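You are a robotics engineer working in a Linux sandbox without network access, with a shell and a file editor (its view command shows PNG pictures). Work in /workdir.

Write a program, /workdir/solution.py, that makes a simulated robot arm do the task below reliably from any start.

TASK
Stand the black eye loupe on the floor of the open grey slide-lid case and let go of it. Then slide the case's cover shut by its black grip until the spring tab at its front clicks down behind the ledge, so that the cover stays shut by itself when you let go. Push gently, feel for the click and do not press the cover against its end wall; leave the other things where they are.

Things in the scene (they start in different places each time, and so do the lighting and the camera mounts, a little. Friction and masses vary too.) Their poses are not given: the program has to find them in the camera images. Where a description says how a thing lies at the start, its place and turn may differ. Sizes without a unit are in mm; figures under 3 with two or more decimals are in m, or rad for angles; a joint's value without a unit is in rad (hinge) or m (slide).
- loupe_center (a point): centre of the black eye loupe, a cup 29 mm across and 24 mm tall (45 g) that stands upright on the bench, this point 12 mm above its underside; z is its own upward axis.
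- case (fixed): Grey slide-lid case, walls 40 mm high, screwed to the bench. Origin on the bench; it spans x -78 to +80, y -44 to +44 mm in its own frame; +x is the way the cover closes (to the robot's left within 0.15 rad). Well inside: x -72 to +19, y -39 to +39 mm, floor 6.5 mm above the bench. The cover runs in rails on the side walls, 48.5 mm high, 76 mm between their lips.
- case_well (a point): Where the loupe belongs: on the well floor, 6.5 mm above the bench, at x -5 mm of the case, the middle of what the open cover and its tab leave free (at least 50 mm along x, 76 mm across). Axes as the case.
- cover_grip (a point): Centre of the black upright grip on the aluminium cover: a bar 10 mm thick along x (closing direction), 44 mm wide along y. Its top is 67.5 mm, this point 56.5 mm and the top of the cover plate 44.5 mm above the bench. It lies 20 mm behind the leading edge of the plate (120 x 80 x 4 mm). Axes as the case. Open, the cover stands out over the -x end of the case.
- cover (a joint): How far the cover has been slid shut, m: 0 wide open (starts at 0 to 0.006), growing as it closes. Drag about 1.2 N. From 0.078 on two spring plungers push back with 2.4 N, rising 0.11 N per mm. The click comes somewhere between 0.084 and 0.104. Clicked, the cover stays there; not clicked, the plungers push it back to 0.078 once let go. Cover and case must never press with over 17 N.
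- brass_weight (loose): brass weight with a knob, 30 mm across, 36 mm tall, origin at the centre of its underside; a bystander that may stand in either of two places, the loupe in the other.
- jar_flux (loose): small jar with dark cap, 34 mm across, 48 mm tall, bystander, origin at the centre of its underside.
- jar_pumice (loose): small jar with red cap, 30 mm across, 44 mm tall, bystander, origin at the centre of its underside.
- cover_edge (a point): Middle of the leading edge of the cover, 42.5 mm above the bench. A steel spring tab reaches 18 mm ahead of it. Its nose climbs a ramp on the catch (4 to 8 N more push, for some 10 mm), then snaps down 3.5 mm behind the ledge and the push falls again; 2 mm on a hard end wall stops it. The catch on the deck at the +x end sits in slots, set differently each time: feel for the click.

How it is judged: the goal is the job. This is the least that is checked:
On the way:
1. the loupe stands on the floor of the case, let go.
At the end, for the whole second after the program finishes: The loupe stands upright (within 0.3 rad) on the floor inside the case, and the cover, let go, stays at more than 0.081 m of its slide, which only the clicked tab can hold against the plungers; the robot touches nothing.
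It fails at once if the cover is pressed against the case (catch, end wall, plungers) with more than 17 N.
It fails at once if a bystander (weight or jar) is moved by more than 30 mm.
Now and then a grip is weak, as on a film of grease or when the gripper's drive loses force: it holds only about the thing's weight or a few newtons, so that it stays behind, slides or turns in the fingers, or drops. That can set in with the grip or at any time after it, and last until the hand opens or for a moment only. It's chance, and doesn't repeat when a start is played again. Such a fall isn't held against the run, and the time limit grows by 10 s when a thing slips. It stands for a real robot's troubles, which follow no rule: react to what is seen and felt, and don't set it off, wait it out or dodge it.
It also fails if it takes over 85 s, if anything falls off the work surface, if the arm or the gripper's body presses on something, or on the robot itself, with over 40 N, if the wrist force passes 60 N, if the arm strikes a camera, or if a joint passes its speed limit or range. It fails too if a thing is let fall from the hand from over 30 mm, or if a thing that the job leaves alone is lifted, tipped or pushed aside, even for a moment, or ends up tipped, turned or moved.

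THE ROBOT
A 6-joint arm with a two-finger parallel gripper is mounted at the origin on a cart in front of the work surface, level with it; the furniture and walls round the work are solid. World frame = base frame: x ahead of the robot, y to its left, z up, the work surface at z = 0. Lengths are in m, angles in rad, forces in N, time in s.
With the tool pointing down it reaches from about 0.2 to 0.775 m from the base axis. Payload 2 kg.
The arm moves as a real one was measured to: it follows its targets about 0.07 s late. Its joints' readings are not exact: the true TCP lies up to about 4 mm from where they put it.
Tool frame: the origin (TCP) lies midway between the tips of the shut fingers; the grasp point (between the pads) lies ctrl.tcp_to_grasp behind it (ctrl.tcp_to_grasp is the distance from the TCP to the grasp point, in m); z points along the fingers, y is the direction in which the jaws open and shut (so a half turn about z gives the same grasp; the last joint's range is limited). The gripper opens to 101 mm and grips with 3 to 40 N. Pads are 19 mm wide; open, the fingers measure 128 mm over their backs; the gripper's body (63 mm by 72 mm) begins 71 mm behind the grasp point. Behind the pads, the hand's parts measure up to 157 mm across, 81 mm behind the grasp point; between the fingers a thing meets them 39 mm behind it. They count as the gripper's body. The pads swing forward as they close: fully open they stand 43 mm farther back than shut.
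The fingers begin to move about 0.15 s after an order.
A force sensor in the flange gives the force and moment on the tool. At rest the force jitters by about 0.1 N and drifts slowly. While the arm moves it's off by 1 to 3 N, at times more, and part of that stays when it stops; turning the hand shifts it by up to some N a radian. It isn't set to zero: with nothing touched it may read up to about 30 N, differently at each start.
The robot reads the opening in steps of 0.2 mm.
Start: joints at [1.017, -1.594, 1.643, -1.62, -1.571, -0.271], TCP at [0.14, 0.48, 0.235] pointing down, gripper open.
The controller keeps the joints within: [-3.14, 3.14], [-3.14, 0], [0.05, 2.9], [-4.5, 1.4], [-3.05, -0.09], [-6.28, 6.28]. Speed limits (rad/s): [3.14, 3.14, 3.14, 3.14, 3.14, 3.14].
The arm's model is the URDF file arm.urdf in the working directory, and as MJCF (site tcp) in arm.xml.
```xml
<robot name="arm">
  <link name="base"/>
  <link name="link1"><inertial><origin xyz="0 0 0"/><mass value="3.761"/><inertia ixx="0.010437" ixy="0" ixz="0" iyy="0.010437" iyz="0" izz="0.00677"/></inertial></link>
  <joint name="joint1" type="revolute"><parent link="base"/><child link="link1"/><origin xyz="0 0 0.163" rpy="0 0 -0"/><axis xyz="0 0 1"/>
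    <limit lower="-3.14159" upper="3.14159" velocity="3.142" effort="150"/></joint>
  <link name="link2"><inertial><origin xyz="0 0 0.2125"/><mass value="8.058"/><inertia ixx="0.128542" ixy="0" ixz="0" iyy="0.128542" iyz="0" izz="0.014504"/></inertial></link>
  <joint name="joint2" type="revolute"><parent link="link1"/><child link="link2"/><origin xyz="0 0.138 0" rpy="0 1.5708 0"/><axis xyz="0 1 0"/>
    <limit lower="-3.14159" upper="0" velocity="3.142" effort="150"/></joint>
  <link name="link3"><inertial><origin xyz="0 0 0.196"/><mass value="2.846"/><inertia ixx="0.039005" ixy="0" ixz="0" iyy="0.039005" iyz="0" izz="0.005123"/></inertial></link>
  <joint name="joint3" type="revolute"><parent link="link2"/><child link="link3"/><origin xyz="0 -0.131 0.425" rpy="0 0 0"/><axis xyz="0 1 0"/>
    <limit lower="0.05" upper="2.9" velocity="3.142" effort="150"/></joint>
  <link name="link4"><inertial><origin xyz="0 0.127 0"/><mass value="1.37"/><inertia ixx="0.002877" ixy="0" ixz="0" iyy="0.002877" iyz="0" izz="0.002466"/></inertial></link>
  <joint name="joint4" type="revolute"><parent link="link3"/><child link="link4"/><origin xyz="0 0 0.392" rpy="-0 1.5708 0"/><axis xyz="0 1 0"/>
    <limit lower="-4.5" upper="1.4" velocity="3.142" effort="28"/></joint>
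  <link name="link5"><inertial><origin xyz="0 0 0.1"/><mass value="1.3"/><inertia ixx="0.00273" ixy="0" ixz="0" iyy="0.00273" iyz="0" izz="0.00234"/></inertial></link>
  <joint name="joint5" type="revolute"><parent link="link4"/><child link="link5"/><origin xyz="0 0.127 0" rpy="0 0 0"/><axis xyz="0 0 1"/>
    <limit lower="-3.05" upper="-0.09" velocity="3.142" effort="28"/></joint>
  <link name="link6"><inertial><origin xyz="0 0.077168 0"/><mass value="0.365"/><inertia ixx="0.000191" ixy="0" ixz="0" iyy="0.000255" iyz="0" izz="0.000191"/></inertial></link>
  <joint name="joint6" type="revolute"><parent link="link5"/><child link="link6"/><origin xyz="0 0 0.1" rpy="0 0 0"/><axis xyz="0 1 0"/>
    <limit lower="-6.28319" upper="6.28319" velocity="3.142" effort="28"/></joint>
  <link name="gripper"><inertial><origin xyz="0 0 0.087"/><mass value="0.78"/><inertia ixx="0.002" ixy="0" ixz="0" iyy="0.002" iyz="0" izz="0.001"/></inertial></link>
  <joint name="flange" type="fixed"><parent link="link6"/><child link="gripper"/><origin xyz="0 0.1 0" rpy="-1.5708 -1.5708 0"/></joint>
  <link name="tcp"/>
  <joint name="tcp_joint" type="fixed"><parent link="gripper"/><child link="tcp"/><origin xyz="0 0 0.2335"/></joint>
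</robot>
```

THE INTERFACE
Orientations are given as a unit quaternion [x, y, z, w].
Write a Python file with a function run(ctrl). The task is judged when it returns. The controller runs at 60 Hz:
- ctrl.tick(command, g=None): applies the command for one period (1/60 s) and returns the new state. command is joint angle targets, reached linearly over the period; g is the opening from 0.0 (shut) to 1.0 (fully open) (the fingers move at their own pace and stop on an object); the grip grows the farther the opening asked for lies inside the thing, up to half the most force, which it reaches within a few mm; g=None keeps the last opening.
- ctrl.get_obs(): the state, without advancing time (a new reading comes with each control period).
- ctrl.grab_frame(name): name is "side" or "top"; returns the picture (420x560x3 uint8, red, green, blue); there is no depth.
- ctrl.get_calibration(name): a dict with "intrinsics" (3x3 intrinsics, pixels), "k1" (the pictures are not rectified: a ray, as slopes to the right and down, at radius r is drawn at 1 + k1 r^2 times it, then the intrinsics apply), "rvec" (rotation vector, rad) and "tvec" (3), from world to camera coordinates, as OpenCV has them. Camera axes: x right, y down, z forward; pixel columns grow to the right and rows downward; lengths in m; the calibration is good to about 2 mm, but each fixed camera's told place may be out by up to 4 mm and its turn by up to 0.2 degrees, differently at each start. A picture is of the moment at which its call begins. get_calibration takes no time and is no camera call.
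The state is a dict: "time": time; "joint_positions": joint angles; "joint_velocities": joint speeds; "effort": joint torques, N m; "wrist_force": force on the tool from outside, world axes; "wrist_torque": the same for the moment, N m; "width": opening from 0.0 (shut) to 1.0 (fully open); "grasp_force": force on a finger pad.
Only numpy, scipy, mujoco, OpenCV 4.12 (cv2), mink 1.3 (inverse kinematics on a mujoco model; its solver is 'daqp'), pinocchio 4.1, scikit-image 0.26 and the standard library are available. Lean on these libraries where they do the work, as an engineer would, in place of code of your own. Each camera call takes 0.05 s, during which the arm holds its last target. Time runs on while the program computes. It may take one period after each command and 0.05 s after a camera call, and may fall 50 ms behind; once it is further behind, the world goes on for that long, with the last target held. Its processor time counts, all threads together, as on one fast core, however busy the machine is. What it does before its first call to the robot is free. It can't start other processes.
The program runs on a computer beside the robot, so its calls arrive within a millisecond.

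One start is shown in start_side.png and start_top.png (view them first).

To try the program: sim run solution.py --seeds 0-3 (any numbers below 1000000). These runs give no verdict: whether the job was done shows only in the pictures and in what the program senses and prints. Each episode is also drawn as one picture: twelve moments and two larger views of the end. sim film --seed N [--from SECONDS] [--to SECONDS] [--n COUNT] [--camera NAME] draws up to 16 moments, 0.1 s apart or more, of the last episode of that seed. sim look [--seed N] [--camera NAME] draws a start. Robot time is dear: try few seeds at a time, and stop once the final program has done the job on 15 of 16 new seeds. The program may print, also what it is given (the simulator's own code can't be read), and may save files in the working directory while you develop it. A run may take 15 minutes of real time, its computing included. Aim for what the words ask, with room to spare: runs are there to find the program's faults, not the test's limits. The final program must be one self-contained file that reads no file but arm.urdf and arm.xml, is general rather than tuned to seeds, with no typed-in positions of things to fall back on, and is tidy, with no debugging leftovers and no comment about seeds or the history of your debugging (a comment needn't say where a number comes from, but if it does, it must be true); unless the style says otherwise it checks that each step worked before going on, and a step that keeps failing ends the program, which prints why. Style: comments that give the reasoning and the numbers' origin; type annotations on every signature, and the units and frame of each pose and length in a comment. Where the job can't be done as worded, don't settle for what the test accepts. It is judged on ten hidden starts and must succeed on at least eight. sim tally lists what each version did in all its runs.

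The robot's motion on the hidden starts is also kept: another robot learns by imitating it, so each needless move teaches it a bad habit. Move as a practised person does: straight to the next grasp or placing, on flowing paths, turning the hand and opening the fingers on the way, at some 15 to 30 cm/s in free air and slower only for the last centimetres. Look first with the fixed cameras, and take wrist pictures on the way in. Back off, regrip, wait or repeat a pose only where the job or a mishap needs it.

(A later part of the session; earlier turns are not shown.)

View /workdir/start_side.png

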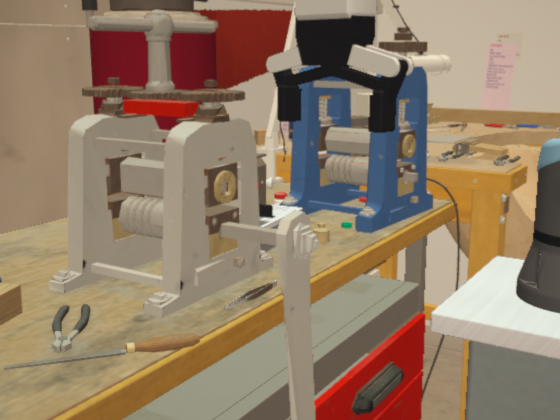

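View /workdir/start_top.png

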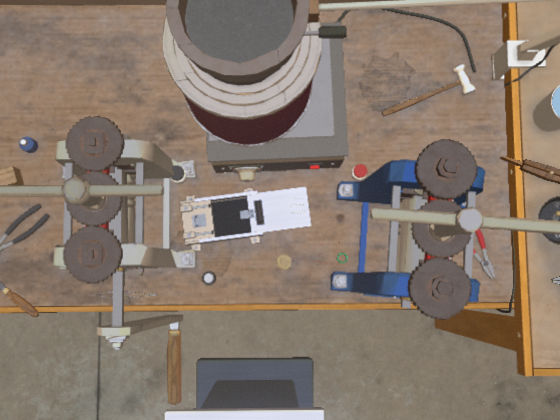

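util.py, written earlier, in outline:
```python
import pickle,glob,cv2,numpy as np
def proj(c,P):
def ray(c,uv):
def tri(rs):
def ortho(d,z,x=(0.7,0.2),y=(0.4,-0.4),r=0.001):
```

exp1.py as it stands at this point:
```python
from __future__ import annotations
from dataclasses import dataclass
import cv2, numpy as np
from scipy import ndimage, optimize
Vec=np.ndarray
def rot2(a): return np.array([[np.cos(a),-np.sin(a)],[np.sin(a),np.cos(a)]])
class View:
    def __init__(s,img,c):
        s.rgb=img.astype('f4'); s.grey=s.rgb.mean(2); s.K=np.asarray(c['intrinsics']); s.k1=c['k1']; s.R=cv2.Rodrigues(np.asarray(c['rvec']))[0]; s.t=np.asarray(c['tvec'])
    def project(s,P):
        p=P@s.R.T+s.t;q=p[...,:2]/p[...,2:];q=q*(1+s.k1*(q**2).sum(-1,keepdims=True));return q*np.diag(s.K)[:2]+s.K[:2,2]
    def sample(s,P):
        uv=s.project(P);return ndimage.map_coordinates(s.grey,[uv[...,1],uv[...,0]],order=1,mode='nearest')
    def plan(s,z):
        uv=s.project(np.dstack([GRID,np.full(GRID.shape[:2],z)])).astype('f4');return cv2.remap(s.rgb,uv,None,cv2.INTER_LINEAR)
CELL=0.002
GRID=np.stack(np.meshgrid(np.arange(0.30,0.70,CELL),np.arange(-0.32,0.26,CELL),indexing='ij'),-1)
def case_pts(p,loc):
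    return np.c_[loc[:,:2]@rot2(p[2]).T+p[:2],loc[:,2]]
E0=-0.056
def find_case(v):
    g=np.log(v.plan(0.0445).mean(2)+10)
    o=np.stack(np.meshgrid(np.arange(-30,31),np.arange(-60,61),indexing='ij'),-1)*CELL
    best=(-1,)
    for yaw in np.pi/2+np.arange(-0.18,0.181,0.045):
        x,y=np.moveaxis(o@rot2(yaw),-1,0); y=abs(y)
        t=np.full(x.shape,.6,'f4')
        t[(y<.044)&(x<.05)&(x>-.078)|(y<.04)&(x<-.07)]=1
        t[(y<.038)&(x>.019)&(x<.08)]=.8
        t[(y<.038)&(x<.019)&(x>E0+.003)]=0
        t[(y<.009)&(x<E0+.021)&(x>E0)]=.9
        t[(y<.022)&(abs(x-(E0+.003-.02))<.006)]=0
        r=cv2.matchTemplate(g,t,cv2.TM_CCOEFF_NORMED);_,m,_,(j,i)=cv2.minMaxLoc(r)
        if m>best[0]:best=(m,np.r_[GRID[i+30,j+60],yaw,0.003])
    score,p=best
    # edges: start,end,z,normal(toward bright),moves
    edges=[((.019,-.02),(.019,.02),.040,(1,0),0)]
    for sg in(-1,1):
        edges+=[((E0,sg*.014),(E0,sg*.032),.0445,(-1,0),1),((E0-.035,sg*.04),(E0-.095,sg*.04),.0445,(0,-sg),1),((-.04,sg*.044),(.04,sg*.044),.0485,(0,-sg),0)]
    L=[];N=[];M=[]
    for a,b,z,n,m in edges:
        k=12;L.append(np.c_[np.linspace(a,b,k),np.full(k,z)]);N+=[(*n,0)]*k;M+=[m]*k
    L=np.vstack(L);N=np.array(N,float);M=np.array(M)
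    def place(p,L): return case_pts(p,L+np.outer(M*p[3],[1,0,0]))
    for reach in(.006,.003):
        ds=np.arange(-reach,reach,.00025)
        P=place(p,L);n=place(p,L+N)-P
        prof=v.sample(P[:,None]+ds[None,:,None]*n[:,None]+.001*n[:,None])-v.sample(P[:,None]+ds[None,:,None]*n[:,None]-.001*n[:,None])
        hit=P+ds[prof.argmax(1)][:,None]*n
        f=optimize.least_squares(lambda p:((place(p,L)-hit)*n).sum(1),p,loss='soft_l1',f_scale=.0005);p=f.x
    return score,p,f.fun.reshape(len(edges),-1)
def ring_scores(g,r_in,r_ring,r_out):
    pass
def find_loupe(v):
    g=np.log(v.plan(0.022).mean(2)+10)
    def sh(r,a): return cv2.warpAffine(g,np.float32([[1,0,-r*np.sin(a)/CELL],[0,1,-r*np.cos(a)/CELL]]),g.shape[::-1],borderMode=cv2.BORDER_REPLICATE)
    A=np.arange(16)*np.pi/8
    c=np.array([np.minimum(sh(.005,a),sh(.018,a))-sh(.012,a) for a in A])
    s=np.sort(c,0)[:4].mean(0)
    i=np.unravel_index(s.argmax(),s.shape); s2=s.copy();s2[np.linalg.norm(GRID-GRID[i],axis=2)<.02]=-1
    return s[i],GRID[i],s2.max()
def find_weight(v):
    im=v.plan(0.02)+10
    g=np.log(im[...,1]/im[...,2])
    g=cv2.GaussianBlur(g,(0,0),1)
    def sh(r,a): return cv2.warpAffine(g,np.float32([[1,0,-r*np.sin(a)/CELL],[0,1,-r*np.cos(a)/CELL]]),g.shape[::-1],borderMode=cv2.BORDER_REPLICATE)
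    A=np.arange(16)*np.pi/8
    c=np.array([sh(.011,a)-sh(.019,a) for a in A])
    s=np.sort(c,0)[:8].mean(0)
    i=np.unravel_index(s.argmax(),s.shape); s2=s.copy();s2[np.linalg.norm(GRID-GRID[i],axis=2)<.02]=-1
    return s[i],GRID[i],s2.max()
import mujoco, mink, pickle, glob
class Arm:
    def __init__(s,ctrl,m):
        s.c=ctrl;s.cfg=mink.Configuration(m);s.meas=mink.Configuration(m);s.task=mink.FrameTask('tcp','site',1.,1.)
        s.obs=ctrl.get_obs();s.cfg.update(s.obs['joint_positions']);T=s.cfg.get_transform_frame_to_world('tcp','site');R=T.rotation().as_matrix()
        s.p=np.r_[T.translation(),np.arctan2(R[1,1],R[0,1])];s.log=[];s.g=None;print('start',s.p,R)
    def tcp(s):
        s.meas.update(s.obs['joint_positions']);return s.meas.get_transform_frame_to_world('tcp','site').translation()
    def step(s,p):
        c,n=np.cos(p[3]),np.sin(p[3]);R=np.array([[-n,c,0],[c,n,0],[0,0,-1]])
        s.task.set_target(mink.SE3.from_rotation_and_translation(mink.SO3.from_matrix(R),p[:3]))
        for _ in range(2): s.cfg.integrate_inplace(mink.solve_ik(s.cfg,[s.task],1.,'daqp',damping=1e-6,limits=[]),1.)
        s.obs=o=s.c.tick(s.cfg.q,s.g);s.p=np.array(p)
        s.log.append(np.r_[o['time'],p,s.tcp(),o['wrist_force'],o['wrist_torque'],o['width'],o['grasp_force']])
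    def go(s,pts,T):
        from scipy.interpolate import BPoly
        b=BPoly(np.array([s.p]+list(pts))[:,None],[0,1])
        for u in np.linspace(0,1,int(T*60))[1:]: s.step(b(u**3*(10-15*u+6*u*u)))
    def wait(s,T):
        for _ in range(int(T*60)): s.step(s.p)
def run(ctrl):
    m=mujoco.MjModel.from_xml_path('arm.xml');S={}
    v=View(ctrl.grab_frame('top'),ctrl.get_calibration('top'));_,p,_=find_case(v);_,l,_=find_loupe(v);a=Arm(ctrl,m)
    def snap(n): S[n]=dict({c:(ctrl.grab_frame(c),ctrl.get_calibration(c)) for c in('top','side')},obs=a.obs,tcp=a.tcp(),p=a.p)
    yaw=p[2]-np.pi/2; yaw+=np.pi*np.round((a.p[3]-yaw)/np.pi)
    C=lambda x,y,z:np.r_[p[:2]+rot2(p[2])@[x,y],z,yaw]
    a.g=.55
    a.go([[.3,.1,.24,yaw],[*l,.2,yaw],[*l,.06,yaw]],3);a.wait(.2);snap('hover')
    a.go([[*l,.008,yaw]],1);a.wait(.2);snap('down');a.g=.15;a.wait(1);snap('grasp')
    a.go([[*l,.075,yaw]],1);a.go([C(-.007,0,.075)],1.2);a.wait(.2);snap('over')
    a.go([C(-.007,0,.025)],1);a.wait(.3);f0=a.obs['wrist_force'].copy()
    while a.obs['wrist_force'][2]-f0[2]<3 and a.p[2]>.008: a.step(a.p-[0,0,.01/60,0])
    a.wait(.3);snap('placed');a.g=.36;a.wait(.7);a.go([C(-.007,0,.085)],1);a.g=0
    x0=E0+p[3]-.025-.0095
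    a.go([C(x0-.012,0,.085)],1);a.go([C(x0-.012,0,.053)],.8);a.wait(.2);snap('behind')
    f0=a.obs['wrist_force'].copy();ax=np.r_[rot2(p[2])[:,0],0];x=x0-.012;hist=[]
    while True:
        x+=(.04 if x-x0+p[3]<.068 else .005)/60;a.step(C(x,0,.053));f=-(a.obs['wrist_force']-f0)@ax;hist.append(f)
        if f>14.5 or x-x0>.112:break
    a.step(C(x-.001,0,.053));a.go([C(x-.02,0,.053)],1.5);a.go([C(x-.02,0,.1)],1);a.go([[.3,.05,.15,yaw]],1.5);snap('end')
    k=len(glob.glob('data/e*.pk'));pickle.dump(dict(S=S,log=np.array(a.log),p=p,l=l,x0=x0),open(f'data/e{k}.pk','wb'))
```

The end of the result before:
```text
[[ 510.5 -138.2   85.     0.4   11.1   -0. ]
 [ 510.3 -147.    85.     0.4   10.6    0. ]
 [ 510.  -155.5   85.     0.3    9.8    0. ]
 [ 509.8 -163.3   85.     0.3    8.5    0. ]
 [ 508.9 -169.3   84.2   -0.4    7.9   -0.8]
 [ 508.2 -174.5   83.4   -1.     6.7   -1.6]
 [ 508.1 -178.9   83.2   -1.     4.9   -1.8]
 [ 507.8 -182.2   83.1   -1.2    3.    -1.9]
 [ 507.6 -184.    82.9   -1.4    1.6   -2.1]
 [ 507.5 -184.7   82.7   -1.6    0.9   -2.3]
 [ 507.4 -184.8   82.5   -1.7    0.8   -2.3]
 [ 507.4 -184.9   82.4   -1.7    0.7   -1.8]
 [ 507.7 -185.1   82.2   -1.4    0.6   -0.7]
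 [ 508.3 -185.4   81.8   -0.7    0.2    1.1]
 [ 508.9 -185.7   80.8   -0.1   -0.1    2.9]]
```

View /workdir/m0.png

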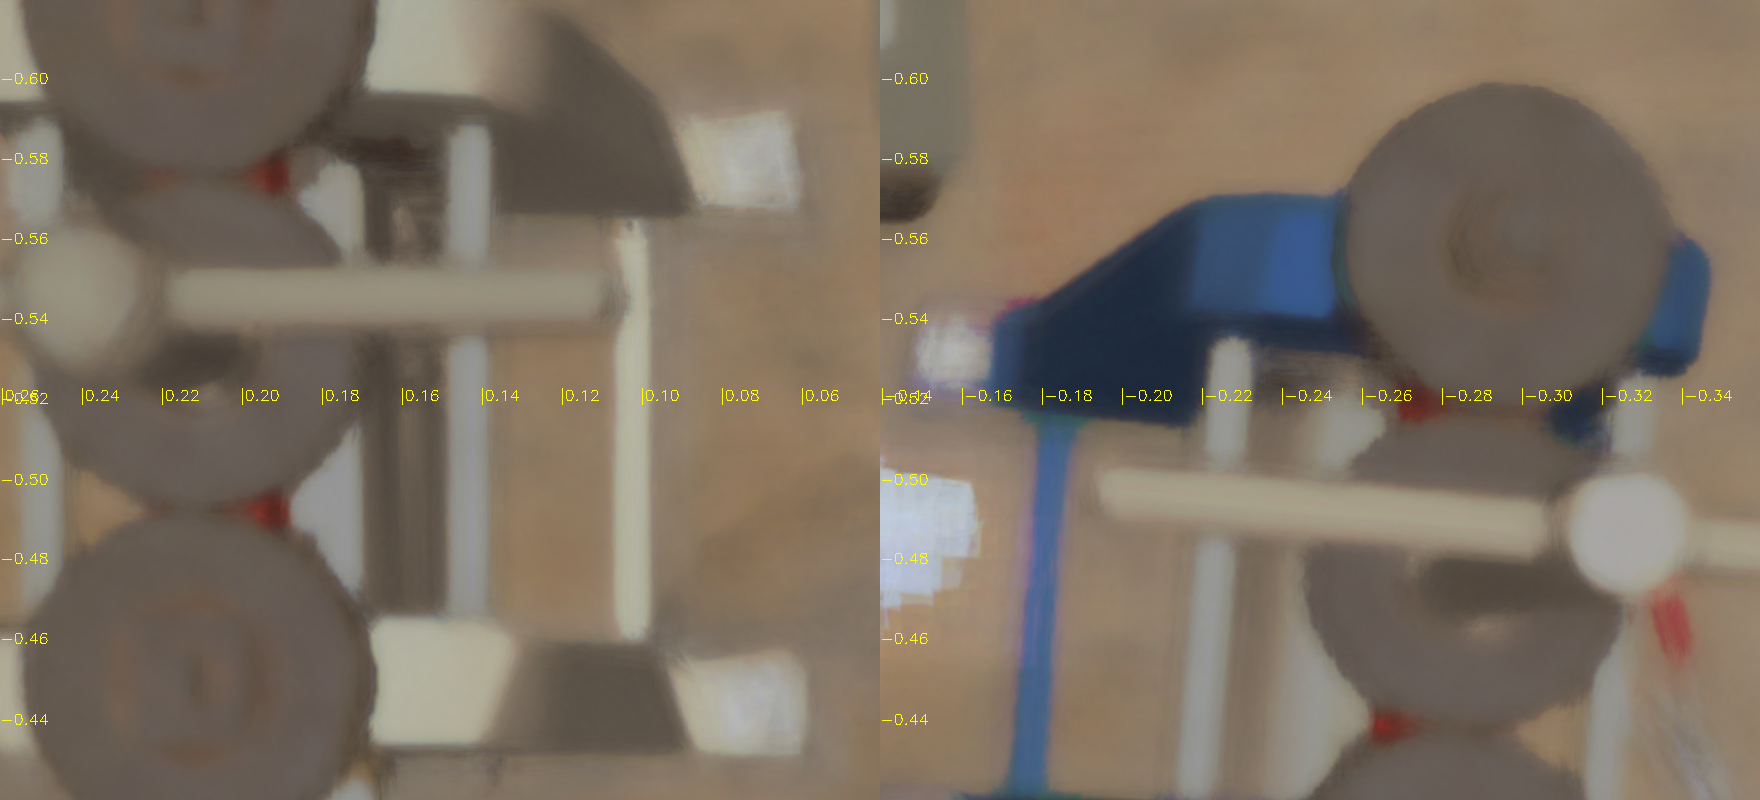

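```bash
cd /workdir; cat > solution.py <<'E'
"""Stand the eye loupe in the slide-lid case, then push the cover shut until its tab clicks.

The top camera finds the case, the loupe and the bare bench round them. The loupe is taken from
above and lowered until the floor is felt. The shut fingertips then push the cover by its grip
until the push collapses, which is the click; a last picture shows whether the cover stayed. If the
loupe stands under the open cover's overhang, the cover is first slid out of the way, the loupe is
set aside and the cover is opened again.

Units are m, rad, N and s. Frames:
  world  the robot's base frame (x ahead, y left, z up, bench at z = 0), as the top camera sees it;
         Arm.offset takes up the few mm by which the camera and the joint readings disagree.
  case   origin on the bench, +x the way the cover shuts, +y towards the robot, z up.
A hand pose is [x, y, z, yaw, lean_x, lean_y] in the world frame: the TCP, the direction in which
the jaws open (rad from world x) and how far the wrist stands to the side of the TCP (m).
"""
from __future__ import annotations

from dataclasses import dataclass, replace
from typing import Any, Callable, Optional, Sequence

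import cv2
import mink
import mujoco
import numpy as np
from scipy import ndimage, optimize, signal

Array = np.ndarray
DT = 1 / 60  # control period, s

# Case and cover: m, case frame, from the task's description unless noted.
CASE_X = (-0.078, 0.080)
CASE_HALF_WIDTH = 0.044
RAIL_TOP = 0.0485
DECK_EDGE, DECK_TOP = 0.019, 0.040  # the deck begins where the well ends
WELL_FLOOR = 0.0065
COVER_LENGTH, COVER_HALF_WIDTH, COVER_TOP = 0.120, 0.040, 0.0445
COVER_EDGE = -0.056  # x of the leading edge at slide 0, measured in top pictures
TAB_REACH = 0.018
GRIP_X = COVER_EDGE - 0.020  # x of the grip's centre at slide 0
GRIP_HALF_THICK, GRIP_HALF_WIDTH, GRIP_TOP = 0.005, 0.022, 0.0675

# The cover's slide, m.
SLIDE_OPEN = 0.003  # short of the rear stop by more than the hand's error
SLIDE_ASIDE = 0.076  # as far as it stays put: the plungers begin at 0.078
SLIDE_PLUNGERS = 0.078
SLIDE_HELD = 0.081  # beyond this only the clicked tab can hold it
SLIDE_END = 0.109  # the latest click (0.104), 2 mm to the wall, 3 mm for the hand's error

# Loupe, m. The lens and the waist were measured in top pictures and between the pads.
LOUPE_RADIUS, LOUPE_HEIGHT = 0.0145, 0.024
LENS_RADIUS = 0.0097
LOUPE_WAIST = 0.026

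# Hand, m.
FULL_OPENING = 0.101
FINGER_THICK = 0.0135  # half of (128 mm over the backs - 101 mm opening)
PAD_HALF_WIDTH = 0.010
OPEN_TO_TAKE = 0.046  # 8 mm to spare on each side of the loupe
OPEN_TO_LEAVE = 0.034  # 4 mm to each side of the waist, 7 mm to the rails' lips
OPEN_TO_HOLD = 0.015  # far enough inside the loupe for the full grip
CAP_HEIGHT, CAP_RADIUS = 0.360, 0.039  # the wrist's round blue cap, fitted in top pictures

# Heights of the TCP, m above the bench.
GRASP_Z = 0.009  # the pads cover the loupe's upper half; in the well the knuckles clear the rails
CARRY_Z = 0.070  # the loupe's underside passes 12 mm above the rails
HOP_Z = 0.082  # the fingertips pass 14 mm above the grip
PUSH_Z = 0.054  # 9 mm above the cover plate, 13 mm of overlap with the grip

# The furniture is the same at every start; these were surveyed with the two cameras (world, m).
# Each rolling mill has a T-handle at wrist height that ends at one of these tips and runs
# outwards from it along y.
HANDLE_TIPS = np.array([[0.546, 0.107], [0.497, -0.194]])
HANDLE_GAP = 0.062  # wrist radius 39 mm + handle radius 7 mm + 16 mm to spare
GATE = np.array([0.30, 0.13, 0.18])  # the way in: over the left mill's crank, clear of its gears
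LOOK_X, LOOK_Z = 0.33, 0.10  # in front of the bench, where the arm hides nothing from above

# Speeds, m/s and rad/s.
FREE_SPEED, CARRY_SPEED, NEAR_SPEED = 0.28, 0.20, 0.12
TURN_SPEED = 2.0

BUMP_FORCE = 10.0  # N: well above the sensor's error in motion (1 to 3 N)
MAX_TRIES = 4

# The top picture is resampled on this world x-y grid (m; one cell is about one pixel), which
# spans the bench between the mills.
CELL = 0.002
GRID = np.stack(np.meshgrid(np.arange(0.30, 0.70, CELL), np.arange(-0.32, 0.26, CELL), indexing="ij"), -1)


class Failure(Exception):
    """A step did not work and there is nothing left to try."""


def heading(angle: float | Array) -> Array:
    """Unit vector(s) in the plane at `angle` (rad)."""
    return np.stack([np.cos(angle), np.sin(angle)], -1)


def rotation(angle: float) -> Array:
    """2x2 matrix that turns by `angle` (rad)."""
    return np.column_stack([heading(angle), heading(angle + np.pi / 2)])


@dataclass(frozen=True)
class Case:
    """Where the case is and how far its cover is shut."""

    origin: Array  # world x, y, m
    yaw: float  # direction of the case's +x in the world, rad
    slide: float  # m

    def to_world(self, xy: Array | Sequence[float]) -> Array:
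        """Case x, y to world x, y (m)."""
        return np.asarray(xy) @ rotation(self.yaw).T + self.origin

    def to_local(self, xy: Array) -> Array:
        """World x, y to case x, y (m)."""
        return (xy - self.origin) @ rotation(self.yaw)

    def distance(self, xy: Array) -> Array:
        """Distance (m) from world x, y to the outline of case and cover, negative inside."""
        x, y = np.moveaxis(self.to_local(xy), -1, 0)

        def to_box(x_from: float, x_to: float, half_width: float) -> Array:
            dx, dy = np.maximum(x_from - x, x - x_to), abs(y) - half_width
            return np.hypot(dx.clip(0), dy.clip(0)) + np.minimum(np.maximum(dx, dy), 0)

        edge = COVER_EDGE + self.slide
        return np.minimum(to_box(*CASE_X, CASE_HALF_WIDTH), to_box(edge - COVER_LENGTH, edge, COVER_HALF_WIDTH))

    @property
    def tab_tip(self) -> float:
        """Case x (m) up to which the cover and its tab lie over the well."""
        return COVER_EDGE + self.slide + TAB_REACH

    @property
    def across(self) -> float:
        """Hand yaw (rad) that opens the jaws across the case, where the well is widest."""
        return self.yaw - np.pi / 2


# ------------------------------------------------------------------------------------------ seeing


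class View:
    """One picture from the top camera, with its calibration."""

    def __init__(self, image: Array, calibration: dict[str, Any]) -> None:
        self.rgb = image.astype(np.float32)
        self.grey = self.rgb.mean(axis=2)
        self._intrinsics = np.asarray(calibration["intrinsics"])
        self._k1 = calibration["k1"]
        self._rotation = cv2.Rodrigues(np.asarray(calibration["rvec"], float))[0]
        self._shift = np.asarray(calibration["tvec"])

    def project(self, xy: Array, z: float | Array) -> Array:
        """Pixels (column, row) of world points x, y at height z (m)."""
        heights = np.broadcast_to(z, xy.shape[:-1])[..., None]
        points = np.concatenate([xy, heights], -1) @ self._rotation.T + self._shift
        slopes = points[..., :2] / points[..., 2:]
        slopes *= 1 + self._k1 * (slopes**2).sum(-1, keepdims=True)
        return slopes * np.diag(self._intrinsics)[:2] + self._intrinsics[:2, 2]

    def sample(self, channel: Array, xy: Array, z: float | Array) -> Array:
        """Values of a one-channel picture at world points x, y at height z (m)."""
        pixels = self.project(xy, z)
        return ndimage.map_coordinates(channel, [pixels[..., 1], pixels[..., 0]], order=1, mode="nearest")

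    def plan(self, z: float) -> Array:
        """Log colours on GRID at height z (m); logs make contrasts independent of the lighting."""
        pixels = self.project(GRID, z).astype(np.float32)
        return np.log(cv2.remap(self.rgb, pixels, None, cv2.INTER_LINEAR) + 10)


def falling_edges(view: View, channel: Array, xy: Array, z: float | Array, normals: Array, reach: float) -> Array:
    """Slide each world point (m) up to `reach` along its normal to where `channel` falls fastest."""
    steps = np.arange(-reach, reach, 0.00025)
    lines = xy[:, None] + steps[:, None] * normals[:, None]
    profiles = view.sample(channel, lines, np.reshape(z, (-1, 1)))
    slopes = ndimage.gaussian_filter1d(profiles, 3, axis=1, order=1)
    return xy + steps[slopes.argmin(axis=1), None] * normals


def fit_disc(view: View, channel: Array, centre: Array, z: float, radius: float, reach: float) -> Optional[Array]:
    """World x, y (m) of a bright disc of known radius at height z near `centre`, if there is one."""
    rays = heading(np.linspace(0, 2 * np.pi, 48, endpoint=False))
    for _ in range(2):
        rim = falling_edges(view, channel, centre + radius * rays, z, rays, reach)
        fit = optimize.least_squares(lambda c: np.linalg.norm(rim - c[:2], axis=1) - c[2],
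                                     np.r_[centre, radius], loss="soft_l1", f_scale=0.0005)
        centre = fit.x[:2]
    # True discs fit to about 0.5 mm.
    return centre if np.median(abs(fit.fun)) < 0.001 and abs(fit.x[2] - radius) < 0.002 else None


def match_case(view: View) -> Case:
    """Rough pose of the open case, by matching a sketch of it at each turn that it may have."""
    plan = view.plan(COVER_TOP).mean(axis=2)
    half = np.array([30, 60])  # cells: the sketch is 120 x 240 mm
    cells = np.moveaxis(np.indices(2 * half + 1), 0, -1) - half
    best_score, best = -1.0, None
    for yaw in np.pi / 2 + np.linspace(-0.18, 0.18, 9):
        x, y = np.moveaxis(CELL * cells @ rotation(yaw), -1, 0)
        y, x_cover = abs(y), x - SLIDE_OPEN
        sketch = np.full(x.shape, 0.6, np.float32)  # bench
        sketch[(y < CASE_HALF_WIDTH) & (x > CASE_X[0]) & (x < CASE_X[1])] = 0.9  # rails and deck
        sketch[(y < 0.038) & (x < DECK_EDGE)] = 0.0  # well
        sketch[(y < COVER_HALF_WIDTH) & (x_cover < COVER_EDGE)] = 1.0  # cover
        sketch[(y < 0.009) & (x_cover < COVER_EDGE + TAB_REACH)] = 1.0  # tab
        sketch[(y < GRIP_HALF_WIDTH) & (abs(x_cover - GRIP_X) < 0.006)] = 0.0  # grip
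        _, score, _, corner = cv2.minMaxLoc(cv2.matchTemplate(plan, sketch, cv2.TM_CCOEFF_NORMED))
        if score > best_score:
            best_score, best = score, Case(GRID[tuple(corner[::-1] + half)], yaw, SLIDE_OPEN)
    if best_score < 0.7:  # the case itself scores about 0.9
        raise Failure("the open case is not to be seen")
    return best


def find_case(view: View) -> Case:
    """Pose of the open case and slide of its cover, fitted to its bright-to-dark edges."""
    # Each row: two ends (case x, y), height, normal towards the dark side, 1 if it moves with the cover.
    edges = [((DECK_EDGE, -0.02), (DECK_EDGE, 0.02), DECK_TOP, (-1, 0), 0)]
    for side in (-1, 1):
        rail, plate = side * CASE_HALF_WIDTH, side * COVER_HALF_WIDTH
        edges += [((-0.04, rail), (0.04, rail), RAIL_TOP, (0, side), 0),
                  ((-0.09, plate), (-0.15, plate), COVER_TOP, (0, side), 1),
                  ((COVER_EDGE, side * 0.014), (COVER_EDGE, side * 0.032), COVER_TOP, (1, 0), 1)]
    per_edge = 12
    points = np.vstack([np.linspace(edge[0], edge[1], per_edge) for edge in edges])
    heights, normals, moves = (np.repeat([edge[i] for edge in edges], per_edge, axis=0) for i in (2, 3, 4))

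    def placed(p: Array) -> Array:
        return Case(p[:2], p[2], p[3]).to_world(points + np.outer(moves, [p[3], 0]))

    rough = match_case(view)
    pose = np.r_[rough.origin, rough.yaw, rough.slide]
    for reach in (0.006, 0.003):
        turned = normals @ rotation(pose[2]).T
        seen = falling_edges(view, view.grey, placed(pose), heights, turned, reach)
        pose = optimize.least_squares(lambda p: ((placed(p) - seen) * turned).sum(axis=1), pose,
                                      loss="soft_l1", f_scale=0.0005).x
    return Case(pose[:2], pose[2], pose[3])


def find_slide(view: View, case: Case) -> float:
    """Slide (m) of the nearly shut cover, from its black grip: the darkest bar across the case."""
    slides = np.arange(0.060, 0.115, 0.00025)
    bar = np.stack(np.meshgrid(np.linspace(-0.007, 0.007, 15), np.linspace(-0.015, 0.015, 7)), -1).reshape(-1, 2)
    points = case.to_world(bar + np.outer(GRIP_X + slides, [1, 0])[:, None])
    brightness = view.sample(view.grey, points, (COVER_TOP + GRIP_TOP) / 2).mean(axis=1)
    if brightness.min() > 0.6 * brightness.max():
        raise Failure("the cover's grip is not to be seen near the shut end")
    return float(slides[brightness.argmin()])


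def find_loupe(view: View, case: Case) -> Optional[Array]:
    """World x, y, z (m) of the underside of the loupe, if it is seen upright outside the well.

    From above it is a bright lens in a black ring. The ring must be darker than both the lens and
    the surroundings all the way round, which no bolt, jar or weight is.
    """
    plan = view.plan(LOUPE_HEIGHT).mean(axis=2)

    def shifted(offset: Array) -> Array:
        shift = np.c_[np.eye(2), -offset[::-1] / CELL]
        return cv2.warpAffine(plan, shift, plan.shape[::-1], borderMode=cv2.BORDER_REPLICATE)

    contrasts = [np.minimum(shifted(0.005 * ray), shifted(0.018 * ray)) - shifted(0.012 * ray)
                 for ray in heading(np.arange(16) * np.pi / 8)]
    score = np.sort(contrasts, axis=0)[:4].mean(axis=0)
    if score.max() < 0.06:  # the loupe in plain view scores over 0.12, other things under 0.04
        return None
    rough = GRID[np.unravel_index(score.argmax(), score.shape)]
    base = 0.0
    if case.distance(rough) < 0:  # it has been dropped on the deck or on the cover
        base = DECK_TOP if case.to_local(rough)[0] > DECK_EDGE else COVER_TOP
    lens = fit_disc(view, view.grey, rough, base + LOUPE_HEIGHT, LENS_RADIUS, 0.007 if base else 0.004)
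    return None if lens is None else np.r_[lens, base]


def loupe_stands_in_well(view: View, case: Case) -> bool:
    """Whether the lens shows as a round bright disc on the well's black floor, as only upright it does."""
    spots = case.to_world(np.mgrid[case.tab_tip:DECK_EDGE - 0.012:0.001, -0.026:0.026:0.001].reshape(2, -1).T)
    rays = heading(np.arange(12) * np.pi / 6)
    z = WELL_FLOOR + LOUPE_HEIGHT
    lens, ring = (view.sample(view.grey, spots[:, None] + radius * rays, z) for radius in (0.006, 0.013))
    contrast = lens.min(axis=1) / np.median(ring + 1, axis=1)
    return contrast.max() > 1.5 and fit_disc(view, view.grey, spots[contrast.argmax()], z, LENS_RADIUS, 0.005) is not None


def map_room(view: View, case: Case, loupe: Array) -> Array:
    """For each GRID cell the distance (m) to the nearest thing but the loupe, negative inside things.

    A thing is whatever differs from the wood's colour, which is learnt from the strip of bench in
    front of the case. Specks and flat wire under 8 mm across are ignored.
    """
    colours = cv2.GaussianBlur(view.plan(0.02), (0, 0), 0.8)
    x, y = np.moveaxis(case.to_local(GRID), -1, 0)
    strip = colours[(abs(x) < 0.13) & (y > 0.055) & (y < 0.11)]
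    wood = strip[np.linalg.norm(strip - np.median(strip, axis=0), axis=1) < 0.25]

    def deviations(values: Array) -> Array:
        error = values - wood.mean(axis=0)
        return np.sqrt((error @ np.linalg.inv(np.cov(wood.T) + 0.005**2 * np.eye(3)) * error).sum(-1))

    for _ in range(4):
        wood = strip[deviations(strip) < 3.2]
    things = ndimage.binary_closing(deviations(colours) > 4.0, np.ones((2, 2)))
    things &= np.linalg.norm(GRID - loupe[:2], axis=-1) > LOUPE_RADIUS + 0.004
    things = ndimage.binary_opening(things, np.ones((4, 4)))
    return CELL * (ndimage.distance_transform_edt(~things) - ndimage.distance_transform_edt(things))


# ---------------------------------------------------------------------------------------- planning


def room_at(room: Array, xy: Array) -> Array:
    """The room map's values (m) at world x, y."""
    return ndimage.map_coordinates(room, np.moveaxis((xy - GRID[0, 0]) / CELL, -1, 0), order=1)


def finger_prints(xy: Array, yaw: float) -> Array:
    """World x, y (m) of points covering both open fingers, for one or many hand positions."""
    along = OPEN_TO_TAKE / 2 + np.array([0, FINGER_THICK / 2, FINGER_THICK + 0.003])  # 3 mm: knuckles
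    points = [(side * a, b) for side in (-1, 1) for a in along for b in (-PAD_HALF_WIDTH, 0, PAD_HALF_WIDTH)]
    return xy[..., None, :] + np.array(points) @ rotation(yaw).T


def choose_yaw(loupe: Array, case: Case, room: Array, margin: float) -> Optional[float]:
    """Jaw direction (rad) for taking the loupe; None if no finger pair passes `margin` (m) from the case.

    Up to 8 mm of room round the fingers counts first, then the least turn on the way to the well.
    """
    if loupe[2] > 0:  # on top of the case nothing but the grip is in the way, and that lies along x
        return case.across
    turns = np.radians(np.arange(-90, 91, 5))
    prints = np.array([finger_prints(loupe[:2], case.across + turn) for turn in turns])
    to_case = case.distance(prints).min(axis=1)
    if to_case.max() < margin:
        return None
    spare = np.minimum(room_at(room, prints).min(axis=1), to_case)
    score = np.where(to_case >= margin, spare.clip(max=0.008) - 0.001 * abs(turns), -np.inf)
    return case.across + turns[score.argmax()]


def choose_parking(loupe: Array, case: Case, room: Array, held_yaw: float) -> tuple[Array, float]:
    """Nearest bare spot (world x, y, z, m) and yaw (rad) at which the open cover will not block the hand."""
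    opened = replace(case, slide=0.0)
    patches, _ = ndimage.label(room > 0.004)
    in_front = patches[(room > 0.004) & (abs(case.distance(GRID) - 0.02) < 0.01) & (case.to_local(GRID)[..., 1] > 0)]
    bench = np.isin(patches, in_front)  # the bench's painted edge cuts off the floor beyond it
    spots = GRID[bench & (room > LOUPE_RADIUS + 0.008) & (case.to_local(GRID)[..., 1] > 0)]
    best_cost, best = np.inf, None
    for yaw in case.across + np.radians(np.arange(-90, 91, 15)):
        prints = finger_prints(spots, yaw)
        spare = np.minimum(room_at(room, prints), opened.distance(prints)).min(axis=1, initial=np.inf)
        usable = spots[(spare > 0.008) & (opened.distance(spots) > LOUPE_RADIUS + 0.010)]
        turning = abs(yaw - held_yaw) + abs(yaw - case.across)
        costs = np.linalg.norm(usable - loupe[:2], axis=1) + 0.015 * turning  # a radian counts as 15 mm
        if len(usable) and costs.min() < best_cost:
            best_cost, best = costs.min(), (np.r_[usable[costs.argmin()], 0.0], yaw)
    if best is None:
        raise Failure("there is no bare spot to set the loupe aside")
    return best


def choose_lean(*positions: Array) -> Array:
    """Smallest shift of the wrist (world x, y, m) that keeps it off the mills' handles at these TCP x, y.

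    It may lean along the gap between the mills and a little towards the robot, not round behind a handle.
    """
    leans = np.mgrid[-0.02:0.001:0.002, -0.1:0.1:0.002].reshape(2, -1).T
    to_tips = HANDLE_TIPS - (leans[:, None] + np.array(positions))[:, :, None]
    inwards = (to_tips[..., 1] * np.sign(HANDLE_TIPS[:, 1])).clip(0)
    gaps = np.hypot(to_tips[..., 0], inwards).min(axis=(1, 2))
    return leans[np.where(gaps >= HANDLE_GAP, np.linalg.norm(leans, axis=1), np.inf).argmin()]


def pose_at(xy: Array, z: float, yaw: float, lean: Optional[Array] = None) -> Array:
    """Hand pose at world x, y, z (m) and yaw (rad); by default it leans no more than it must."""
    return np.r_[xy, z, yaw, choose_lean(xy) if lean is None else lean]


# ------------------------------------------------------------------------------------------ moving


@dataclass(frozen=True)
class Leg:
    """A straight piece of a path."""

    pose: Array  # hand pose at its end
    speed: float  # m/s
    opening: Optional[float] = None  # m, ordered as the leg begins


class Arm:
    """Moves the hand through world poses and keeps the latest readings."""

    def __init__(self, ctrl: Any, model: mujoco.MjModel) -> None:
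        self._ctrl = ctrl
        self._commanded, self._measured = mink.Configuration(model), mink.Configuration(model)
        self._task = mink.FrameTask("tcp", "site", position_cost=1.0, orientation_cost=1.0)
        self.obs = ctrl.get_obs()
        self._commanded.update(self.obs["joint_positions"])
        self.forces = [self.obs["wrist_force"]]  # world, N, one for each period
        self.opening = FULL_OPENING  # as ordered, m
        self.offset = np.zeros(3)  # where the camera sees the hand less where the joints put it, m
        jaws = self._frame().rotation().as_matrix()[:, 1]
        self.pose = np.r_[self.tcp, np.arctan2(jaws[1], jaws[0]), 0.0, 0.0]  # last hand pose ordered

    def _frame(self) -> mink.SE3:
        """The tool frame according to the joint readings."""
        self._measured.update(self.obs["joint_positions"])
        return self._measured.get_transform_frame_to_world("tcp", "site")

    @property
    def tcp(self) -> Array:
        """Where the TCP is now, world, m."""
        return self._frame().translation() + self.offset

    @property
    def width(self) -> float:
        """The fingers' opening now, m."""
        return self.obs["width"] * FULL_OPENING

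    def recent_force(self, since: float = 0.2, until: float = 0.0) -> Array:
        """Median wrist force (world, N) from `since` to `until` seconds ago: the zero for what follows."""
        return np.median(self.forces[-round(since / DT):][:round((since - until) / DT)], axis=0)

    def look(self) -> View:
        """Take a top picture."""
        return View(self._ctrl.grab_frame("top"), self._ctrl.get_calibration("top"))

    def align(self) -> None:
        """Update `offset` from the wrist's cap, which lies on the tool axis and faces the top camera.

        Camera and joints together are out by up to some 8 mm, too much for the well; after this
        under 2 mm remain. If the cap is not recognised the old offset stays.
        """
        self.obs = self._ctrl.get_obs()
        cap = self._frame().apply(np.array([0.0, 0.0, -CAP_HEIGHT]))
        view = self.look()
        seen = fit_disc(view, view.rgb @ np.array([-2.0, 1.0, 1.0]), cap[:2], cap[2], CAP_RADIUS, 0.013)
        if seen is not None:
            offset = np.r_[seen - cap[:2], 0.0]
            self.pose[:3] += offset - self.offset
            self.offset = offset

    def step(self, pose: Array) -> None:
        """Order a hand pose for one period."""
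        z_axis = -np.r_[pose[4:], np.sqrt(CAP_HEIGHT**2 - pose[4:] @ pose[4:])] / CAP_HEIGHT
        x_axis = np.cross(np.r_[heading(pose[3]), 0.0], z_axis)
        x_axis /= np.linalg.norm(x_axis)
        turn = mink.SO3.from_matrix(np.column_stack([x_axis, np.cross(z_axis, x_axis), z_axis]))
        self._task.set_target(mink.SE3.from_rotation_and_translation(turn, pose[:3] - self.offset))
        for _ in range(2):  # steps are a few mm, so two iterations converge
            velocity = mink.solve_ik(self._commanded, [self._task], DT, "daqp", damping=1e-6)
            self._commanded.integrate_inplace(velocity, DT)
        self.obs = self._ctrl.tick(self._commanded.q, self.opening / FULL_OPENING)
        self.forces.append(self.obs["wrist_force"])
        self.pose = pose.copy()

    def move(self, legs: Sequence[Leg], stop: Optional[Callable[[], bool]] = None, blend: float = 0.35) -> bool:
        """Run through the legs in one flowing motion; True if `stop` ended it early.

        The path is timed at each leg's speed and then smoothed over `blend` seconds, which rounds
        the corners (by about 5 mm at 0.2 m/s) and eases every change of speed.
        """
        poses = np.array([self.pose] + [leg.pose for leg in legs])
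        change = np.diff(poses, axis=0)
        travel = np.maximum(np.linalg.norm(change[:, :3], axis=1),  # the farther of TCP and wrist
                            np.linalg.norm(change[:, :2] + change[:, 4:], axis=1))
        durations = np.maximum(travel / [leg.speed for leg in legs], abs(change[:, 3]) / TURN_SPEED)
        knots = np.r_[0.0, np.cumsum(durations + 1e-6)]
        times = np.arange(-blend / 2, knots[-1] + blend / 2 + DT, DT)
        window = signal.windows.hann(2 * round(blend / DT / 2) + 1)
        path = np.column_stack([np.interp(times, knots, column) for column in poses.T])
        path = ndimage.convolve1d(path, window / window.sum(), axis=0, mode="nearest")
        for time, pose in zip(times, path):
            opening = legs[np.searchsorted(knots[1:-1], time)].opening
            if opening is not None:
                self.opening = opening
            self.step(pose)
            if stop is not None and stop():
                return True
        return False

    def relax(self) -> None:
        """Stop at a contact. The targets run 0.07 s ahead of the arm, so they are taken back to it."""
        self.step(np.r_[self.tcp, self.pose[3:]])

    def set_fingers(self, opening: float, done: Callable[[], bool]) -> bool:
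        """Order an opening (m) and stand still until `done`; False if that takes over a second."""
        self.opening = opening
        for _ in range(round(1.0 / DT)):
            self.step(self.pose)
            if done():
                return True
        return False


class ClickFeeler:
    """Tells from the push when to stop shutting the cover.

    As measured, the push climbs to about 10 N on the ramp, dips for an instant to 3.5 to 5 N at
    its crest, and stays at 7 to 8 N for 4 mm more. Only then does the tab snap down: the push
    collapses to nothing and comes back to no more than drag and plungers need.
    """

    def __init__(self) -> None:
        self._pushes: list[float] = []
        self._peak = 0.0
        self._past_crest = False

    def should_stop(self, push: float, slide: float) -> bool:
        """Take in one period's push (N) and slide (m)."""
        self._pushes.append(push)
        recent = self._pushes[-6:]  # 0.1 s: long enough to outlast the dip at the crest
        level = float(np.median(recent))
        unhindered = 1.2 + 2.4 + 110 * (slide - SLIDE_PLUNGERS)  # drag and plungers
        if not self._past_crest:
            self._peak = max(self._peak, level)
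            self._past_crest = self._peak > unhindered + 2.5 and level < self._peak - 2.5
        clicked = slide > SLIDE_HELD and self._peak > 6.0 and min(recent) < 2.2 and max(recent) < unhindered + 1.2
        # Should the click go unfelt, the wall is next. It is known by a push above the ramp's, and at
        # the latest by 14 N, the most the ramp can need and 3 N short of the limit.
        return clicked or push > (min(self._peak + 2.0, 14.0) if self._past_crest else 14.0)


# ----------------------------------------------------------------------------------------- the job


class Job:
    """The steps of the task."""

    def __init__(self, arm: Arm) -> None:
        self.arm = arm
        self.view = arm.look()  # the latest picture taken with the arm out of the way
        self.case = find_case(self.view)
        self.arrived = False  # whether the hand has come in between the mills

    def travel(self, legs: list[Leg]) -> None:
        """Move the empty hand; the first time, come in by the gate and line up with the camera."""
        if self.arrived:
            self.arm.move(legs)
            return
        first = legs[0]
        share = np.linalg.norm(GATE - self.arm.pose[:3]) / np.linalg.norm(first.pose[:3] - self.arm.pose[:3])
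        yaw = self.arm.pose[3] + min(share, 1.0) * (first.pose[3] - self.arm.pose[3])
        self.arm.move([Leg(np.r_[GATE, yaw, 0.0, 0.0], FREE_SPEED, first.opening), *legs], blend=0.7)
        self.arrived = True

    def rise(self, z: float) -> list[Leg]:
        """The leg that lifts the hand straight up to height z (m), if it is lower."""
        pose = self.arm.pose
        return [Leg(np.r_[pose[:2], z, pose[3:]], CARRY_SPEED)] if pose[2] < z else []

    def stand_back_and_look(self, first: Sequence[Leg] = ()) -> None:
        """After the legs `first`, take the hand out from under the camera and take a new picture."""
        pose = first[-1].pose if first else self.arm.pose
        up = np.r_[pose[:2], max(pose[2], HOP_Z), pose[3:]]
        back = pose_at(np.array([LOOK_X, np.clip(pose[1], -0.10, 0.05)]), LOOK_Z, pose[3])
        self.arm.move([*first, Leg(up, CARRY_SPEED), Leg(back, FREE_SPEED)])
        self.view = self.arm.look()

    def holding(self) -> bool:
        """Whether the fingers stand as far apart as the loupe is wide."""
        return LOUPE_WAIST - 0.003 < self.arm.width < 2 * LOUPE_RADIUS + 0.002

    def take(self, loupe: Array, yaw: float) -> bool:
        """Grasp the loupe, whose underside is at world x, y, z (m), with the jaws at `yaw` (rad)."""
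        arm, xy = self.arm, loupe[:2]
        grasp_z = loupe[2] + GRASP_Z
        hover_z = max(CARRY_Z, grasp_z + 0.035)
        if np.linalg.norm(arm.pose[:2] - self.case.to_world([GRIP_X + self.case.slide, 0.0])) < 0.05:
            way_out = self.rise(HOP_Z)
        else:
            way_out = self.rise(hover_z)
        self.travel([*way_out, Leg(pose_at(xy, hover_z, yaw), FREE_SPEED, OPEN_TO_TAKE)])
        arm.align()
        zero = arm.recent_force()
        # The correction from `align` is done with before the fingertips are down at the rails.
        down = [Leg(pose_at(xy, hover_z - 0.012, yaw), NEAR_SPEED),
                Leg(pose_at(xy, grasp_z + 0.012, yaw), NEAR_SPEED), Leg(pose_at(xy, grasp_z, yaw), 0.06)]
        if arm.move(down, lambda: np.linalg.norm(arm.forces[-1] - zero) > BUMP_FORCE):
            arm.relax()
            print("the fingers met something on the way down to the loupe")
            return False
        if arm.set_fingers(OPEN_TO_HOLD, lambda: self.holding() and arm.obs["grasp_force"] > 8.0):
            return True
        print(f"no firm grip on the loupe: {arm.width * 1000:.0f} mm, {arm.obs['grasp_force']:.1f} N")
        self.let_go(OPEN_TO_TAKE)
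        return False

    def let_go(self, opening: float) -> None:
        """Open the fingers to `opening` (m)."""
        if not self.arm.set_fingers(opening, lambda: self.arm.width > opening - 0.003):
            raise Failure("the fingers do not open")

    def carry_legs(self, loupe: Array, goal: Array, yaw: float) -> list[Leg]:
        """The path of the held loupe from `loupe` to 4 mm below `goal` (its underside, world x, y, z, m)."""
        case, start = self.case, self.arm.pose
        z = max(CARRY_Z, start[2] + 0.032)  # from the cover's top, 32 mm lifts it over the grip
        legs = []
        xy = start[:2]
        if loupe[2] == 0 and case.distance(xy) < LOUPE_RADIUS + 0.007:
            # Come away from the cover's edge before the loupe's top is up there.
            around = xy + 0.008 * heading(np.arange(16) * np.pi / 8)
            xy = around[case.distance(around).argmax()]
            legs.append(Leg(pose_at(xy, start[2] + 0.008, start[3]), 0.08))
        legs.append(Leg(pose_at(xy, z, start[3]), CARRY_SPEED))
        # The loupe hangs lower than the grip's top, so if the grip is in its way it goes round the corner.
        here, there = case.to_local(xy), case.to_local(goal[:2])
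        grip = np.array([GRIP_X + case.slide, 0.0])
        keep_out = np.array([GRIP_HALF_THICK, GRIP_HALF_WIDTH]) + LOUPE_RADIUS + 0.012
        if loupe[2] == 0 and (abs(np.linspace(here, there) - grip) < keep_out).all(axis=1).any():
            corner = grip + keep_out * np.sign([there[0] - grip[0], here[1]])
            before, after = np.linalg.norm(corner - here), np.linalg.norm(there - corner)
            turned = start[3] + (yaw - start[3]) * before / (before + after)
            legs.append(Leg(pose_at(case.to_world(corner), z, turned), CARRY_SPEED))
        touch_z = goal[2] + GRASP_Z
        return legs + [Leg(pose_at(goal[:2], z, yaw), CARRY_SPEED),
                       Leg(pose_at(goal[:2], touch_z + 0.015, yaw), NEAR_SPEED),
                       Leg(pose_at(goal[:2], touch_z + 0.004, yaw), 0.04),
                       Leg(pose_at(goal[:2], touch_z - 0.004, yaw), 0.010)]

    def put(self, loupe: Array, goal: Array, yaw: float) -> bool:
        """Carry the loupe from `loupe` to `goal` (its underside, world x, y, z, m) and let go.

        True if the floor was felt at the right height with the loupe still in the fingers: had it
        slid or turned in them it would have touched early.
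        """
        arm, touch_z = self.arm, goal[2] + GRASP_Z

        def stop() -> bool:
            if not self.holding():
                return True
            if np.linalg.norm(arm.pose[:2] - goal[:2]) > 0.002:
                return False
            rise = (arm.forces[-1] - arm.recent_force(0.4, 0.1))[2]
            return rise > (2.5 if arm.tcp[2] < touch_z + 0.004 else 5.0)

        for _ in range(2):
            touched = arm.move(self.carry_legs(loupe, goal, yaw), stop)
            if not self.holding():
                print("the loupe slipped out of the fingers")
                self.let_go(OPEN_TO_LEAVE)
                return False
            early = arm.tcp[2] - touch_z
            arm.relax()
            if early < 0.015:  # it cannot hang lower than this, so what it touched is the floor
                self.let_go(OPEN_TO_LEAVE)
                return touched and abs(early) < 0.002
            print(f"the loupe met something {early * 1000:.0f} mm above its place")
            arm.move(self.rise(CARRY_Z))
            arm.align()
        raise Failure("the way down to the loupe's place is blocked")

    def reach_grip(self, direction: int, slide_to: float) -> Callable[[float], Array]:
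        """Bring the shut fingertips down 8 mm from the grip, to push it along `direction` (+1 shuts).

        Pushing needs no friction and cannot strain the rails, as a clamped grip would. Returns the
        hand pose as a function of the cover's slide (m).
        """
        arm, case = self.arm, self.case
        standoff = GRIP_HALF_THICK + PAD_HALF_WIDTH
        lean = choose_lean(*(case.to_world([GRIP_X + slide - direction * standoff, 0.0])
                             for slide in (case.slide - direction * 0.008, slide_to)))
        tilt = direction * lean @ heading(case.yaw) / CAP_HEIGHT
        z = PUSH_Z + PAD_HALF_WIDTH * abs(tilt)  # a leaning fingertip's corner hangs lower
        standoff += (GRIP_TOP - z) * max(tilt, 0.0)  # leaning forwards it meets the grip's top edge first

        def hand_at(slide: float) -> Array:
            return pose_at(case.to_world([GRIP_X + slide - direction * standoff, 0.0]), z, case.across, lean)

        ready = hand_at(case.slide - direction * 0.008)
        above = np.r_[ready[:2], HOP_Z, ready[3:]]
        legs = [*self.rise(HOP_Z), Leg(above, CARRY_SPEED if self.arrived else FREE_SPEED, 0.0)]
        if not self.arrived:
            self.travel(legs)
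            arm.align()
            legs = []
        zero = arm.recent_force()
        if arm.move([*legs, Leg(ready, 0.08)],
                    lambda: arm.width < 0.002 and np.linalg.norm(arm.forces[-1] - zero) > BUMP_FORCE):
            arm.relax()
            raise Failure("the fingers met something on the way down beside the grip")
        return hand_at

    def slide_cover(self, slide_to: float) -> list[Leg]:
        """Slide the free-running cover to `slide_to` (m); returns the leg that comes off the grip."""
        arm = self.arm
        direction = 1 if slide_to > self.case.slide else -1
        hand_at = self.reach_grip(direction, slide_to)
        zero, axis = arm.recent_force(), direction * np.r_[heading(self.case.yaw), 0.0]
        legs = [Leg(hand_at(slide_to - direction * 0.008), 0.10), Leg(hand_at(slide_to), 0.025)]
        if arm.move(legs, lambda: (zero - arm.forces[-1]) @ axis > 7.0):  # it takes 1.2 N; the ramp may add some
            arm.relax()
        short = (hand_at(slide_to)[:3] - arm.tcp) @ axis
        if short > 0.006:
            raise Failure(f"the cover sticks {short * 1000:.0f} mm short of where it should slide")
        self.case = replace(self.case, slide=slide_to - direction * short)
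        return [Leg(hand_at(self.case.slide - direction * 0.005), 0.06)]

    def stow_loupe(self) -> None:
        """Stand the loupe in the well, working from a new picture after any mishap."""
        arm, mishaps, uncovered = self.arm, 0, False
        while mishaps < MAX_TRIES:
            case = self.case
            cover_open = case.slide < SLIDE_ASIDE / 2
            if mishaps and cover_open and loupe_stands_in_well(self.view, case):
                return
            loupe = find_loupe(self.view, case)
            yaw = None
            if loupe is not None:
                room = map_room(self.view, case, loupe)
                # With the cover slid aside there is no more room to be had, so less must do.
                yaw = choose_yaw(loupe, case, room, 0.001 if uncovered else 0.0035)
            if yaw is None:
                if uncovered or (mishaps and loupe is None):
                    raise Failure("the loupe is not to be seen standing where the fingers can reach it")
                print("the loupe is under the cover's overhang or too near it: sliding the cover aside")
                self.stand_back_and_look(self.slide_cover(SLIDE_ASIDE))
                uncovered = True
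                continue
            going_well = True
            if not cover_open:
                spot, spot_yaw = choose_parking(loupe, case, room, yaw)
                going_well = self.take(loupe, yaw) and self.put(loupe, spot, spot_yaw)
                if going_well:
                    arm.move(self.slide_cover(SLIDE_OPEN))
                    loupe, yaw = spot, spot_yaw
            well = np.r_[case.to_world([(self.case.tab_tip + DECK_EDGE) / 2, 0.0]), WELL_FLOOR]
            if going_well and self.take(loupe, yaw) and self.put(loupe, well, case.across):
                return
            mishaps += 1
            self.stand_back_and_look()
        if not loupe_stands_in_well(self.view, self.case):
            raise Failure(f"the loupe is not in the case after {MAX_TRIES} tries")

    def shut_cover(self) -> None:
        """Push the cover until it clicks, let go, and see that it stays."""
        arm, axis = self.arm, np.r_[heading(self.case.yaw), 0.0]
        for _ in range(MAX_TRIES):
            hand_at = self.reach_grip(1, SLIDE_END)
            zero, open_at, feeler = arm.recent_force(), hand_at(0.0)[:3], ClickFeeler()

            def slide() -> float:
                return (arm.tcp - open_at) @ axis

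            # The ramp begins at 0.072 at the earliest and its crest at 0.080. At 7 mm/s the arm's lag
            # and spring carry the cover 1 mm past the click, half the way to the wall.
            stages = ((0.066, 0.10), (0.077, 0.025), (SLIDE_END, 0.007))
            legs = [Leg(hand_at(to), speed) for to, speed in stages if to > self.case.slide - 0.005]
            arm.move(legs, lambda: feeler.should_stop((zero - arm.forces[-1]) @ axis, slide()))
            arm.relax()
            self.stand_back_and_look([Leg(hand_at(slide() - 0.008), 0.05)])
            self.case = replace(self.case, slide=find_slide(self.view, self.case))
            if self.case.slide > SLIDE_HELD:
                print(f"done: the cover stays shut at {self.case.slide * 1000:.1f} mm")
                return
            print(f"the cover came back to {self.case.slide * 1000:.1f} mm")
        raise Failure(f"the tab has not clicked after {MAX_TRIES} pushes")


def run(ctrl: Any) -> None:
    """Do the task, or print why it had to be given up."""
    model = mujoco.MjModel.from_xml_path("arm.xml")
    try:
        job = Job(Arm(ctrl, model))
        job.stow_loupe()
        job.shut_cover()
    except Failure as failure:
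        print(f"giving up: {failure}")
E
cat > off.py <<'E'
from util import D
from solution import *
import time
np.set_printoptions(precision=3,suppress=True,linewidth=200);T=[]
for k,d in enumerate(D):
    t=time.time();v=View(*d['top']);c=find_case(v);l=find_loupe(v,c);y=None
    im=(np.exp(v.plan(.02))-10).clip(0,255).astype('u1')
    if l is not None:
        r=map_room(v,c,l);y=choose_yaw(l,c,r,.0035);im[r<0]=im[r<0]//4*3+np.uint8([0,0,60])
    im=cv2.resize(im,None,fx=2,fy=2);px=lambda p:tuple((((p-GRID[0,0])/CELL)*2+.5).round().astype(int)[::-1].tolist())
    if y is not None:
        P=finger_prints(l[:2],y)
        for p in P:cv2.circle(im,px(p),1,(255,0,0),-1)
        print(k,c.slide.round(4),l,round(np.degrees(y-c.across)),'case %.1f room %.1f'%(c.distance(P).min()*1e3,room_at(r,P).min()*1e3),choose_lean(l[:2]),loupe_stands_in_well(v,c),'%.2f'%(time.time()-t))
    else:
        l2=np.r_[c.to_world([-.13,.03]),0];r=map_room(v,c,l2);s,sy=choose_parking(l2,replace(c,slide=.076),r,c.across);print(k,'UNCOVER',l,s,sy-c.across,'%.2f'%(time.time()-t))
        for p in finger_prints(s[:2],sy):cv2.circle(im,px(p),1,(0,255,0),-1)
    T.append(im[40:250,100:480][::-1,::-1])
for j in range(2):cv2.imwrite(f'm{j}.png',np.vstack([np.hstack(T[30*j+i*5:30*j+i*5+5]) for i in range(6)])[...,::-1])
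import pickle
for k in range(5):
    e=pickle.load(open(f'data/e{k}.pk','rb'));p=e['p'];c=Case(p[:2],p[2],p[3]);print(find_slide(View(*e['S']['end']['top']),c),loupe_stands_in_well(View(*e['S']['behind']['top']),c))
E
python off.py
```

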